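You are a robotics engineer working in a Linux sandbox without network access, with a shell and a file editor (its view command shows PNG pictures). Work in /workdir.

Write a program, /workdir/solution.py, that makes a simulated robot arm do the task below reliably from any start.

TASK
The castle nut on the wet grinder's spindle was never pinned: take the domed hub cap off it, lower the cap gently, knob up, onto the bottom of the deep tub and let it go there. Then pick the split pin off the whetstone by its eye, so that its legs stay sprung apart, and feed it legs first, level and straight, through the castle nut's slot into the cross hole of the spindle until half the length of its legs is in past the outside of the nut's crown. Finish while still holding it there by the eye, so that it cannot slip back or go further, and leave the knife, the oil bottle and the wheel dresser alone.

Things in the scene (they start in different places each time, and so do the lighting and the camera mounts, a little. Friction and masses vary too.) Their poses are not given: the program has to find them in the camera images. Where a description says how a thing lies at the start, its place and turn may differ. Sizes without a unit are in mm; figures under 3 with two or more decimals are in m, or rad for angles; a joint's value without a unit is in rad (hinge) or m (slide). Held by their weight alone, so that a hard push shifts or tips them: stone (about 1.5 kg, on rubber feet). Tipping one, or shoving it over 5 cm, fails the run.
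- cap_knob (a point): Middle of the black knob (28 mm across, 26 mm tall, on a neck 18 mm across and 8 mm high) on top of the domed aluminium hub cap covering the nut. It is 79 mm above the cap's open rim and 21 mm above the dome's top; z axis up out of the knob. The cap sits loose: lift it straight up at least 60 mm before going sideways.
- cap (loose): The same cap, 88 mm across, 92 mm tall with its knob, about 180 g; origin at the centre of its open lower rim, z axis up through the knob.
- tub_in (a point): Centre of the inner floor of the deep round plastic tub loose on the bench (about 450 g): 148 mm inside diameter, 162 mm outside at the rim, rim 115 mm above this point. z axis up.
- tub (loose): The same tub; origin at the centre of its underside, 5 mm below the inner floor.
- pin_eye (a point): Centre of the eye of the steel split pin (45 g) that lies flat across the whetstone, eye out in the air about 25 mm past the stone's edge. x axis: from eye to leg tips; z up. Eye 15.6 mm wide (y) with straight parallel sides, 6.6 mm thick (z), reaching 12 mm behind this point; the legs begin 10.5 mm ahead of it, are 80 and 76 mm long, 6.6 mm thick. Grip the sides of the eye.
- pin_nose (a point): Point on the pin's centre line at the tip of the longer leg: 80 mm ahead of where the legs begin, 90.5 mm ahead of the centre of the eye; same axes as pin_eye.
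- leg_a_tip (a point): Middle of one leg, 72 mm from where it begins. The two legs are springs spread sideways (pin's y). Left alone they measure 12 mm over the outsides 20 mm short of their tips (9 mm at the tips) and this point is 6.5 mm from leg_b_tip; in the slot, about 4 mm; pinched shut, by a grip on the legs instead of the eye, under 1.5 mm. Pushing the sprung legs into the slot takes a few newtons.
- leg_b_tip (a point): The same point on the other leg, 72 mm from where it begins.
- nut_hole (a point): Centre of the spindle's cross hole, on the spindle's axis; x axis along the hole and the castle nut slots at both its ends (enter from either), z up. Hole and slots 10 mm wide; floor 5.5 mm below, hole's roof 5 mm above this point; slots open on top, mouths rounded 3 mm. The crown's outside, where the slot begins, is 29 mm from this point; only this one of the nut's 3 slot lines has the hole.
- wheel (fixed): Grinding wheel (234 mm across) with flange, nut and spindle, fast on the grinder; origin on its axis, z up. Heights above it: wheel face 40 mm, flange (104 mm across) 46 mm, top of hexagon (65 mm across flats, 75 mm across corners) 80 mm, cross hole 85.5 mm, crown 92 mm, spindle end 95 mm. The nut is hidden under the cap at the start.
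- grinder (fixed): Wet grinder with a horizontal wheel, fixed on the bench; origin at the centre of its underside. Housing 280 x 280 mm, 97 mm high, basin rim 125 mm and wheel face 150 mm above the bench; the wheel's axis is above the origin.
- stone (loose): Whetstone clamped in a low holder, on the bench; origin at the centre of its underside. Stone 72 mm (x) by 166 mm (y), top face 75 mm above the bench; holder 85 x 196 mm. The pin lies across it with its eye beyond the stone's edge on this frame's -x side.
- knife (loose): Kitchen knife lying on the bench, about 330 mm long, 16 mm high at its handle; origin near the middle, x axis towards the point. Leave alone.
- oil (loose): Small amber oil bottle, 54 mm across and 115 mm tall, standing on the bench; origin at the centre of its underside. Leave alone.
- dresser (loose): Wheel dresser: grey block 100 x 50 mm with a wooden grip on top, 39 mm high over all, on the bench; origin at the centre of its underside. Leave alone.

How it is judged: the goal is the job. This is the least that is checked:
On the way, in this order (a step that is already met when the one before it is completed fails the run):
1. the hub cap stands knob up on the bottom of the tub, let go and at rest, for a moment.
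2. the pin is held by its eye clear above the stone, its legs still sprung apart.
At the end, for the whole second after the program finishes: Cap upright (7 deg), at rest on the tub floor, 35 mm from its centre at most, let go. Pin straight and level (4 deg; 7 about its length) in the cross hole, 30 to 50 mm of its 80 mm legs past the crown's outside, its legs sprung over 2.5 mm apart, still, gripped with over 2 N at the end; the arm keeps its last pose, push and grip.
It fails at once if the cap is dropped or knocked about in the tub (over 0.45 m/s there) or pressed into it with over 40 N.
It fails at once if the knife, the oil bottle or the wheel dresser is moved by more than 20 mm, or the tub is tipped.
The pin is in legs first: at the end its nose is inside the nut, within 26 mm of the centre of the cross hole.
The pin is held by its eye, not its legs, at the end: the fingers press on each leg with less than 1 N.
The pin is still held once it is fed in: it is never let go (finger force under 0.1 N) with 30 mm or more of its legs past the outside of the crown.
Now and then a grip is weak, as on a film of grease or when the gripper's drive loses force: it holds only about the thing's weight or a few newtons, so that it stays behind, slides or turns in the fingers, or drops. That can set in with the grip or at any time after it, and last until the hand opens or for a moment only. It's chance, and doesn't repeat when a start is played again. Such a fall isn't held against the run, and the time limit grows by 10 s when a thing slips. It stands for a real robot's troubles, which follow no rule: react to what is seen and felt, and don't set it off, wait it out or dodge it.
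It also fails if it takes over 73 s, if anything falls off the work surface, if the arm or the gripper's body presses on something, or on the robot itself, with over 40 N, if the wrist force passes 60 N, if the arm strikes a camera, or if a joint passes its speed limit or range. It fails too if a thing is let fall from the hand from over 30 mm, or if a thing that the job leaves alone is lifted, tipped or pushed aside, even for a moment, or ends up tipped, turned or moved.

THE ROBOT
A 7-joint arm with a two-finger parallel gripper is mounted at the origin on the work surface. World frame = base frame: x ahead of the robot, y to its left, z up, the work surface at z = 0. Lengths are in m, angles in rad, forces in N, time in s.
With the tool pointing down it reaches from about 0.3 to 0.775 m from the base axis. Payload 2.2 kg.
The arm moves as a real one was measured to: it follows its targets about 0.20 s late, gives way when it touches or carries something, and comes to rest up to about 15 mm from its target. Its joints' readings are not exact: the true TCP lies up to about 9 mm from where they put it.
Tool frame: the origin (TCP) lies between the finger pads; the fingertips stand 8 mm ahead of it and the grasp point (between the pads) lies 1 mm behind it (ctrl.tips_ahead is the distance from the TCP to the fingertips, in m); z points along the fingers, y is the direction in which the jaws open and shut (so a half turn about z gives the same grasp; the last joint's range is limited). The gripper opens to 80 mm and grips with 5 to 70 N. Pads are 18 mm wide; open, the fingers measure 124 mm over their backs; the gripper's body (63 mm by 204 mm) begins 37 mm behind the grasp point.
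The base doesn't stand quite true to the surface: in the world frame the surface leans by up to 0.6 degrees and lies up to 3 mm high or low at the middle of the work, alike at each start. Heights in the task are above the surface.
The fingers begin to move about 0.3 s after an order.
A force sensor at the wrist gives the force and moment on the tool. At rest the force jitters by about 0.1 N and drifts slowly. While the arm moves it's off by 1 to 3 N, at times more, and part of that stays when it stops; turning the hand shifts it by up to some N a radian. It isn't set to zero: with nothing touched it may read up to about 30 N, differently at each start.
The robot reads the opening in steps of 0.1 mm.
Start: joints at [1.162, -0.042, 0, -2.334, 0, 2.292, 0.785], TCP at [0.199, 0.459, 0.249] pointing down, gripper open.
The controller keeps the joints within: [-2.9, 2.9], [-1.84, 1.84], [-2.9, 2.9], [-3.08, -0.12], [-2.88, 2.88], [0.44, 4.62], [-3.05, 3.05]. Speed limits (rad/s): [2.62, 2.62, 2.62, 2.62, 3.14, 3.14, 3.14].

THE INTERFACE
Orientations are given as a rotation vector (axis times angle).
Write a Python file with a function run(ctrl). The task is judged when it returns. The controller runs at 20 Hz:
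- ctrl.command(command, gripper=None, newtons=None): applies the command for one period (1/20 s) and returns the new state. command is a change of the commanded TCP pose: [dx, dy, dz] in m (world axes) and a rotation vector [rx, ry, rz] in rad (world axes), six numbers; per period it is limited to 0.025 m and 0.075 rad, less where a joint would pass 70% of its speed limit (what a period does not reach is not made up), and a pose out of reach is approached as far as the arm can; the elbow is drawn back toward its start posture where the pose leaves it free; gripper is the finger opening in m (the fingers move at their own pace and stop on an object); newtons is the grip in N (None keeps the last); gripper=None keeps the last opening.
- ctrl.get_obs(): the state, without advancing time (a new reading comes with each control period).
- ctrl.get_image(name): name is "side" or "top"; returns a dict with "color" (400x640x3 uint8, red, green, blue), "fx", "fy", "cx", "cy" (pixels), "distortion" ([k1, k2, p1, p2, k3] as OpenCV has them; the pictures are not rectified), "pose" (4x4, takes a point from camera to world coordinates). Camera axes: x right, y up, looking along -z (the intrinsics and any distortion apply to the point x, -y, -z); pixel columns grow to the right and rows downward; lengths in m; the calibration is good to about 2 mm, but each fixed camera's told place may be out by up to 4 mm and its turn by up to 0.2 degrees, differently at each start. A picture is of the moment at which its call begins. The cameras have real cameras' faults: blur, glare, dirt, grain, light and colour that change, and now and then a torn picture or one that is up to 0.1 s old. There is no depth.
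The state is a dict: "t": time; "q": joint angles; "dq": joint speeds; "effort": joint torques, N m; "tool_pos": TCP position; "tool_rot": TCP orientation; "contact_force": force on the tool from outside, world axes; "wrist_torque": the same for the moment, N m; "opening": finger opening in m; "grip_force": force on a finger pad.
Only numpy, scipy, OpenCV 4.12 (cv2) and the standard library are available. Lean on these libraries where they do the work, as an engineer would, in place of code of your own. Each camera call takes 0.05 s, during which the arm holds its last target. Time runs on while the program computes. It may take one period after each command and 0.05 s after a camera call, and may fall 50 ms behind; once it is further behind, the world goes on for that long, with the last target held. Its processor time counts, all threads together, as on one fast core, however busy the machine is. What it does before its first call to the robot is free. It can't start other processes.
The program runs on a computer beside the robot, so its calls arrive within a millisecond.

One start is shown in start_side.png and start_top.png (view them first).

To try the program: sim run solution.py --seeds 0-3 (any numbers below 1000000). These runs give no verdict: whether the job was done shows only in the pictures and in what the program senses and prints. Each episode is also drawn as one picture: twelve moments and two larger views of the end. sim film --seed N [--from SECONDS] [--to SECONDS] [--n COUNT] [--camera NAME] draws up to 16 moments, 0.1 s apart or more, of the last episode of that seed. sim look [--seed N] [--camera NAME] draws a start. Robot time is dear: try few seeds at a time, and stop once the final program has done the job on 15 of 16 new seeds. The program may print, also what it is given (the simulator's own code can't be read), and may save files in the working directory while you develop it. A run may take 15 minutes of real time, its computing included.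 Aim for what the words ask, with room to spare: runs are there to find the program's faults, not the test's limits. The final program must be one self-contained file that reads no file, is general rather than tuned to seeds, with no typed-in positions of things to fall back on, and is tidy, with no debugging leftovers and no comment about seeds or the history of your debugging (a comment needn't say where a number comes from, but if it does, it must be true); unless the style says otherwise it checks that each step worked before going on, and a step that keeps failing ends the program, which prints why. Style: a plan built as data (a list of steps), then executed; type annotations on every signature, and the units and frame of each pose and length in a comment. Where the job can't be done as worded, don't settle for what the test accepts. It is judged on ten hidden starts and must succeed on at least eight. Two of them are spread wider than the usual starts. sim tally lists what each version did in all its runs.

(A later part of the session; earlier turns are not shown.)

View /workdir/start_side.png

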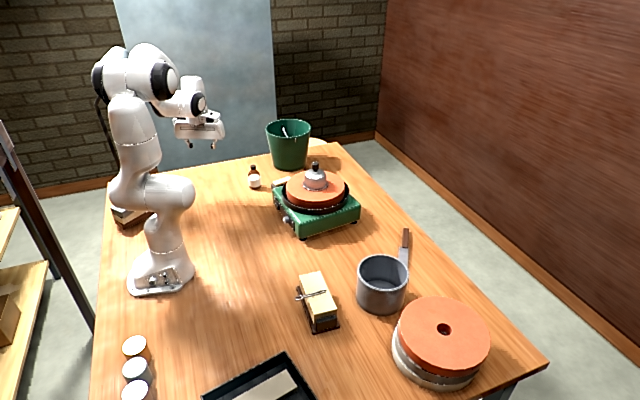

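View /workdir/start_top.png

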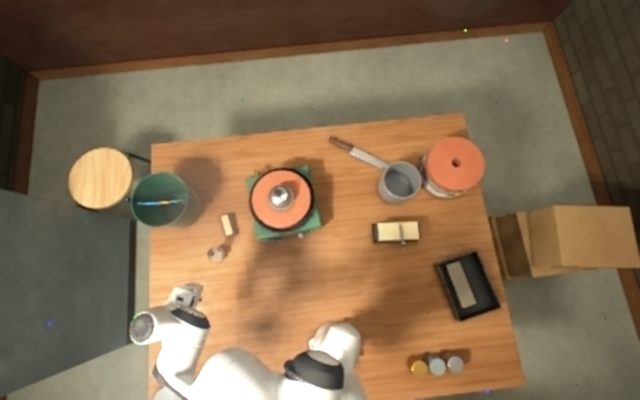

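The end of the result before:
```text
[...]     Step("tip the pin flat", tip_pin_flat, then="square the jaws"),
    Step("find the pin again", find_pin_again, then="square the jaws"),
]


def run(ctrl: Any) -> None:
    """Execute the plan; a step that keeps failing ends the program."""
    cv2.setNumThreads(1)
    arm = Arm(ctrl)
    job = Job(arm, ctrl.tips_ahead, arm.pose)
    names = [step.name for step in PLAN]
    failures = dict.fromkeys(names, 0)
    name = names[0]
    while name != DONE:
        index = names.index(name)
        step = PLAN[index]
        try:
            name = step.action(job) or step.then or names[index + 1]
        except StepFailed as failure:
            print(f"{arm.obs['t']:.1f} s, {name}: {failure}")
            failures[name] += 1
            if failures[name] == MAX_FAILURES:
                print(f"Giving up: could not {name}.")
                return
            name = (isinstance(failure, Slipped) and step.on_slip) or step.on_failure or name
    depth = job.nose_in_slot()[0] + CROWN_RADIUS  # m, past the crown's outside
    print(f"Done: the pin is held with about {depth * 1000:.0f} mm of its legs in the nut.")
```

```bash
cd /workdir && sed -n 520,562p solution.py; cat inj.py wrap.py pl.py; ls -t data | head -5; cat h.py | tail -1
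```

```bash
cd /workdir && sim tally | tail -15; sim film --seed 1 --from 45 --to 70 --n 16 --camera side
```

```text
            self.track((start + direction * travelled, rot))
            pushes.append((zero - self.wrench())[:3] @ direction)
            free = np.median(pushes[:-3] or [0.0])
            if pushes[-1] - free > force and pushes[-2] - free > 0.6 * force:
                self.goals = [(start + direction * ((self.pos - start) @ direction), rot)] * 3
                return True
        return False

    def close(self, newtons: float, give_way: bool = False) -> float:
        """Shut the jaws and return the opening (m); `give_way` lets the thing centre the hand."""
        self.jaws = (0.0, newtons)
        for period in range(34):
            if give_way and self.obs["grip_force"] > 0.5:
                across = self.goal[1].apply([0, 1, 0])
                self.goals = [self.shifted(across * ((self.pos - self.goal[0]) @ across))] * 3
            self.track(self.goal)
            if period > 8 and abs(self.obs["opening"] - self.history[-3]["opening"]) < 0.0002:
                break
        return self.obs["opening"]

    def open(self, width: float) -> None:
        """Open the jaws to a width (m), waiting until they are nearly there."""
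        self.jaws, self.least_opening = (width, None), -np.inf
        for _ in range(30):
            self.track(self.goal)
            if self.obs["opening"] > width - 0.006:
                return

    def rest(self) -> None:
        """Leave the target where the arm stays put without any feedback."""
        targets = []
        for _ in range(8):
            self.track(self.goal)
            targets.append(twist(self.sent, self.goal))
        self.send(twist(displaced(self.goal, np.mean(targets[3:], axis=0)), self.sent))

    def look(self, camera: str) -> View:
        return View([self.ctrl.get_image(camera) for _ in range(3)])


# ---------------------------------------------------------------------------- the steps

FULL_OPENING = 0.080  # m
def inject(job, delay, dur, jaws):
    c=job.arm.ctrl;t0=job.arm.obs['t']+delay
    class W:
        get_image=staticmethod(c.get_image);over=False
        def command(s,cmd,g,n):
            t=job.arm.obs['t']
            if t>t0 and g: s.over=True
            return c.command(cmd,*(jaws if t0<=t<t0+dur and not s.over else (g,n)))
    job.arm.ctrl=W()
def HOOK(n, job):
    if n in FAULTS: inject(job,*FAULTS.pop(n))

# ---- development wrapper
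import pickle, dataclasses
np.set_printoptions(precision=1, suppress=True)
_run = run
def run(ctrl):
    log, ims, S = [], [], {}
    send, look, close = Arm.send, Arm.look, Arm.close
    def s2(a, c):
        try: send(a, c)
        finally: log.append(dict(a.obs, cp=a.sent[0], cr=a.sent[1].as_rotvec(), gp=a.goals[0][0], gr=a.goals[0][1].as_rotvec(), step=S.get('n')))
    def l2(a, cam):
        shots = [a.ctrl.get_image(cam) for _ in range(3)]; ims.append((S.get('n'), cam, shots, a.obs)); return View(shots)
    def c2(a, *x, **k):
        w = close(a, *x, **k); S['m'] += ' [%.1f° %.2f %.0fN]' % (np.degrees(a.yaw), w*1e3, a.obs['grip_force']); return w
    Arm.send, Arm.look, Arm.close = s2, l2, c2
    g = globals(); pp = push_pin
    def p2(job, *x):
        try: return pp(job, *x)
        finally: S['m'] += ' <%.0f° %s t=%.1f>' % (np.degrees(job.lines[0]), job.nose_in_slot()*1e3, job.arm.obs['t'])
    g['push_pin'] = p2
    def wrap(st):
        def f(job):
            n = st.action.__name__; S.update(n=n, m='', job=job)
            if 'HOOK' in g: HOOK(n, job)
            try:
                r = st.action(job)
                if n == 'survey': S['m'] += ' key %d wheel %s tub %s stone %s %.0f pin %.0f' % (key(), job.wheel[:2]*1e3, job.tub[:2]*1e3, job.stone[:2]*1e3, np.degrees(job.stone_yaw), np.degrees(job.pin_yaw))
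                if n in ('put_cap_in_tub', 'centre_on_crown'): S['m'] += ' off %s z %.1f' % (job.offset*1e3, job.arm.pos[2]*1e3)
                if n in ('centre_on_crown', 'gauge_flats'): S['m'] += ' slot %.1f' % np.degrees(job.slot_yaw)
                if n == 'straddle_eye': S['m'] += ' grasp-eye %s' % ((job.grasp-job.eye)@turn(job.pin_yaw)*1e3)
                if n == 'feel_nose_height': S['m'] += ' nose %s pitch %.1f' % (job.nose*1e3, np.degrees(job.pitch))
                if n == 'hold_pin': S['m'] += ' nose %s w %.2f %.0fN' % (job.nose*1e3, job.arm.obs['opening']*1e3, job.arm.obs['grip_force'])
                return r
            finally:
                if S['m']: print('%.1f' % job.arm.obs['t'], n, S['m'])
        return dataclasses.replace(st, action=f)
    key = lambda: int(abs(ims[0][2][0]['pose'][0][3])*1e7)
    PLAN[:] = map(wrap, PLAN)
    try:
        _run(ctrl); S['n'] = 'end'; S['job'].arm.look('side'); S['job'].arm.look('top')
    finally:
        pickle.dump((log, ims, {k: v for k, v in vars(S['job']).items() if isinstance(v, (np.ndarray, float)) or k == 'lines'}), open('/workdir/data/r_%d.pkl' % key(), 'wb'))
import pickle,sys,numpy as np
from scipy.spatial.transform import Rotation as R
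np.set_printoptions(precision=1,suppress=True,linewidth=200,floatmode='fixed',sign=' ')
log=pickle.load(open(sys.argv[1],'rb'))[0];a,b,k=map(float,sys.argv[2:5])
l=[o for o in log if a<=o['t']<=b];f0=l[0]['contact_force'];m0=l[0]['wrist_torque']
F=lambda v,n=1:' '.join(f'{x:.{n}f}' for x in v)
for o in l[::int(k)]: print(f"{o['t']:.2f}",'p',F(o['tool_pos']*1e3),'|e',F((o['gp']-o['tool_pos'])*1e3),'|r',F(np.degrees((R.from_rotvec(o['gr'])*R.from_rotvec(o['tool_rot']).inv()).as_rotvec())),'|F',F(o['contact_force']-f0),'|M',F(o['wrist_torque']-m0,2),'|g',F([o['opening']*1e3,o['grip_force']]))
r_2850371.pkl
r_2943554.pkl
r_3128163.pkl
r_2783460.pkl
r_3071106.pkl
FAULTS={'carry_pin':(1.2,.4,(.022,50))}
```

```text
versions 1-11: 72 runs
version 12, dev.py: 1 runs, on seeds 0; peak wrist force 11 N, highest fall 0 mm, largest shift of a thing to be left alone 2 mm
version 13, dev.py: 1 runs, on seeds 5; peak wrist force 13 N, highest fall 0 mm, largest shift of a thing to be left alone 2 mm
version 14, dev.py: 1 runs, on seeds 10; peak wrist force 10 N, highest fall 227 mm, largest shift of a thing to be left alone 2 mm
version 15, dev.py: 1 runs, on seeds 2; peak wrist force 11 N, highest fall 13 mm, largest shift of a thing to be left alone 2 mm
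version 16, dev.py: 1 runs, on seeds 4; peak wrist force 16 N, highest fall 51 mm, largest shift of a thing to be left alone 2 mm
version 17, dev.py: 1 runs, on seeds 1; peak wrist force 18 N, highest fall 204 mm, largest shift of a thing to be left alone 0 mm
version 18, dev.py: 1 runs, on seeds 8; peak wrist force 11 N, highest fall 2 mm, largest shift of a thing to be left alone 2 mm
version 19, dev.py: 1 runs, on seeds 1; peak wrist force 14 N, highest fall 232 mm, largest shift of a thing to be left alone 0 mm
version 20, dev.py: 1 runs, on seeds 1; peak wrist force 18 N, highest fall 221 mm, largest shift of a thing to be left alone 0 mm
version 21, dev.py: 6 runs, on seeds 200-205; peak wrist force 13 N, highest fall 0 mm, largest shift of a thing to be left alone 2 mm
version 22, dev.py: 2 runs, on seeds 113,124; peak wrist force 13 N, highest fall 0 mm, largest shift of a thing to be left alone 2 mm
version 23, dev.py: 1 runs, on seeds 1; peak wrist force 17 N, highest fall 202 mm, largest shift of a thing to be left alone 0 mm
The program as it stands hasn't run.
picture: /workdir/pics/part_6_1.png
```

View /workdir/pics/part_6_1.png

```bash
cd /workdir && python3 -c "
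import pickle,numpy as np
log,ims,j=pickle.load(open('data/r_2850371.pkl','rb'))
p=None
for o in log:
    if o['step']!=p: p=o['step'];print(round(o['t'],2),p,np.round(o['tool_pos']*1e3,1),o['opening'])
print(j)
print([(i[0],i[1],i[3]['t']) for i in ims])
"; cat tf2.py
```

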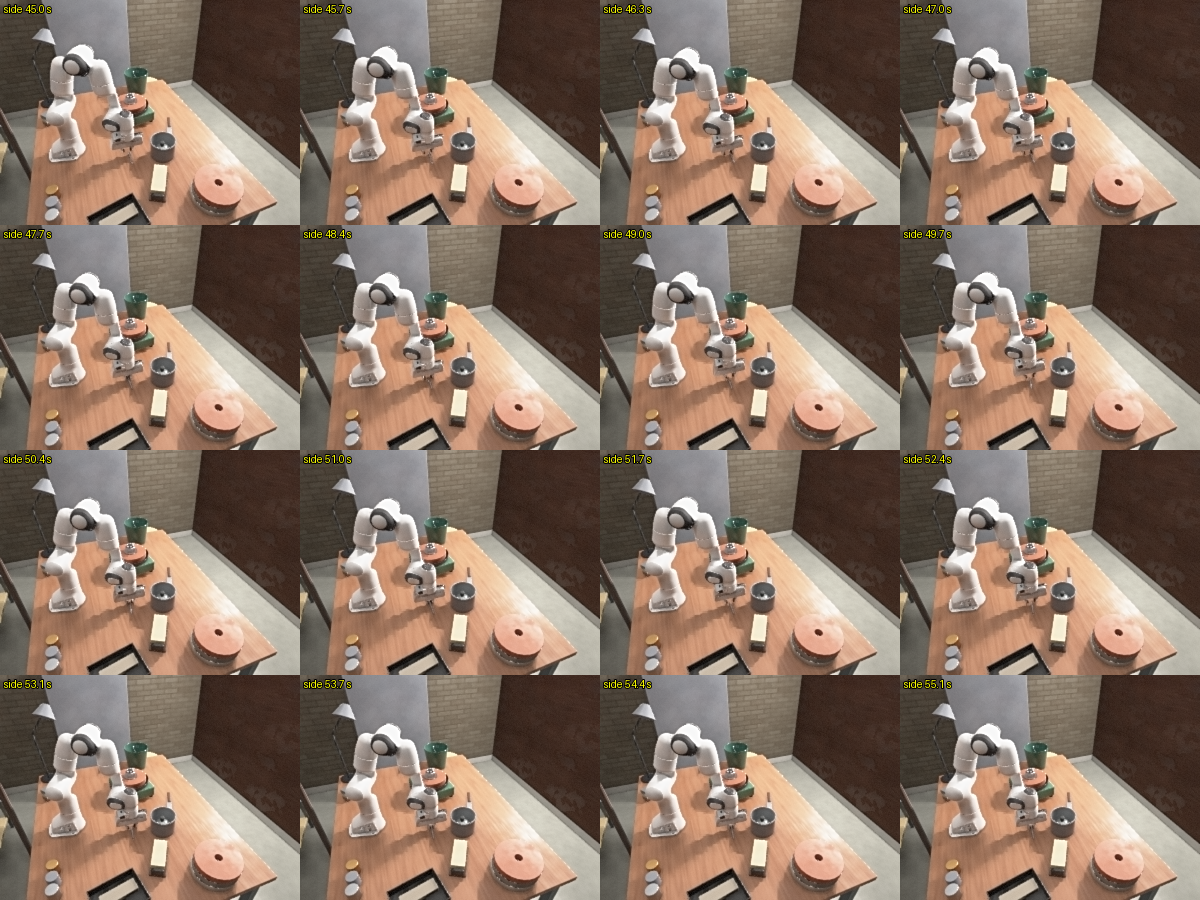

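```text
0.58 feel_knob [198.8 458.9 249.6] 0.08046
3.88 grip_knob [453.4 223.6 259.4] 0.010125
5.78 put_cap_in_tub [456.8 223.4 243.2] 0.027135
10.78 look_at_nut [ 529.1 -233.5   95.2] 0.051975
11.78 centre_on_crown [ 529.4 -230.8  239.5] 0.051975
18.28 gauge_flats [460.9 221.  204.2] 0.07911
22.08 straddle_eye [461.4 221.9 185.8] 0.07911
28.83 square_jaws_to_eye [ 375.2 -437.7   85.6] 0.041985
31.53 grip_eye [ 359.8 -432.4   85.2] 0.014715
32.03 carry_pin [ 359.4 -432.7   85.2] 0.014715
34.08 lay_pin_down [365.4 -47.7 277.1] 0.006345
34.48 find_pin_again [360.8 -79.6 278. ] 0.000405
46.79 square_jaws_to_eye [ 325.6 -155.9   14.1] 0.036045
47.84 tip_pin_flat [ 326.1 -156.    11.8] 0.00648
49.59 square_jaws_to_eye [ 337.2 -156.7   19.4] 0.036045
50.69 tip_pin_flat [ 338.  -156.5   11.2] 0.00648
52.44 square_jaws_to_eye [ 348.4 -157.1   19.1] 0.036045
{'tips': 0.008, 'offset': array([ 0.01150109, -0.00323237,  0.00100601]), 'wheel': array([0.45272328, 0.22384708, 0.15      ]), 'cap': array([0.45272328, 0.22384708, 0.156     ]), 'tub': array([ 0.52732579, -0.23271164,  0.005     ]), 'disparity': array([-0.00040405, -0.00927722,  0.        ]), 'stone': array([ 0.4145297 , -0.43948987,  0.075     ]), 'stone_yaw': np.float64(-0.4861786985904248), 'eye': array([ 0.3186792 , -0.15454927,  0.0033    ]), 'pin_yaw': np.float64(-1.6057029118347832), 'slot_yaw': np.float64(-0.02157592598114122), 'hole': array([0.4611748 , 0.22189033, 0.19650601]), 'lines': [np.float64(-0.02157592598114122), np.float64(1.0256216252154564), np.float64(-1.0687734771777389)], 'stone_top': np.float64(0.08156932375197645), 'grasp': array([ 0.34949149, -0.15694023,  0.01133248]), 'eye_drop': 0.0054, 'nose': array([0.0905, 0.    , 0.    ]), 'pitch': 0.0}
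[('survey', 'top', 0.0), ('survey', 'side', 0.0), ('look_at_nut', 'top', 10.5833), ('find_pin_again', 'top', 38.5833), ('find_pin_again', 'side', 38.5833), ('end', 'side', 53.4917), ('end', 'top', 53.4917)]
from u import *
exec(open('solution.py').read())
L=[]
for f in 1,3,4,5,6:
    log,ims,J=pickle.load(open(f'data/f_{f}.pkl','rb'));B=[View(i[2]) for i in ims[:2]];I=[i for i in ims if i[0]=='find_pin_again']
    j=Job(None,0,None);vars(j).update(J);at=[o for o in log if o['step']=='find_pin_again'][0]['tool_pos'];d=find_tub(*B,j.wheel)[1]
    for k in [0]:
        V=[View(i[2]) for i in I[k:k+2]];e,y=find_fallen_pin(V,B,d,j.resting_places(at));print(f,e,np.degrees(y),d)
        for v,dd in zip(V,(0,d)):
            a=v.colours(plane(e+dd+.04*heading(y),y,span(.08,.0005),span(.05,.0005))).copy();cv2.circle(a,(100,80),2,(255,0,0),-1);cv2.circle(a,(100,261),2,(255,0,0),-1);L.append(a)
save('v.png',grid(L,6))
```

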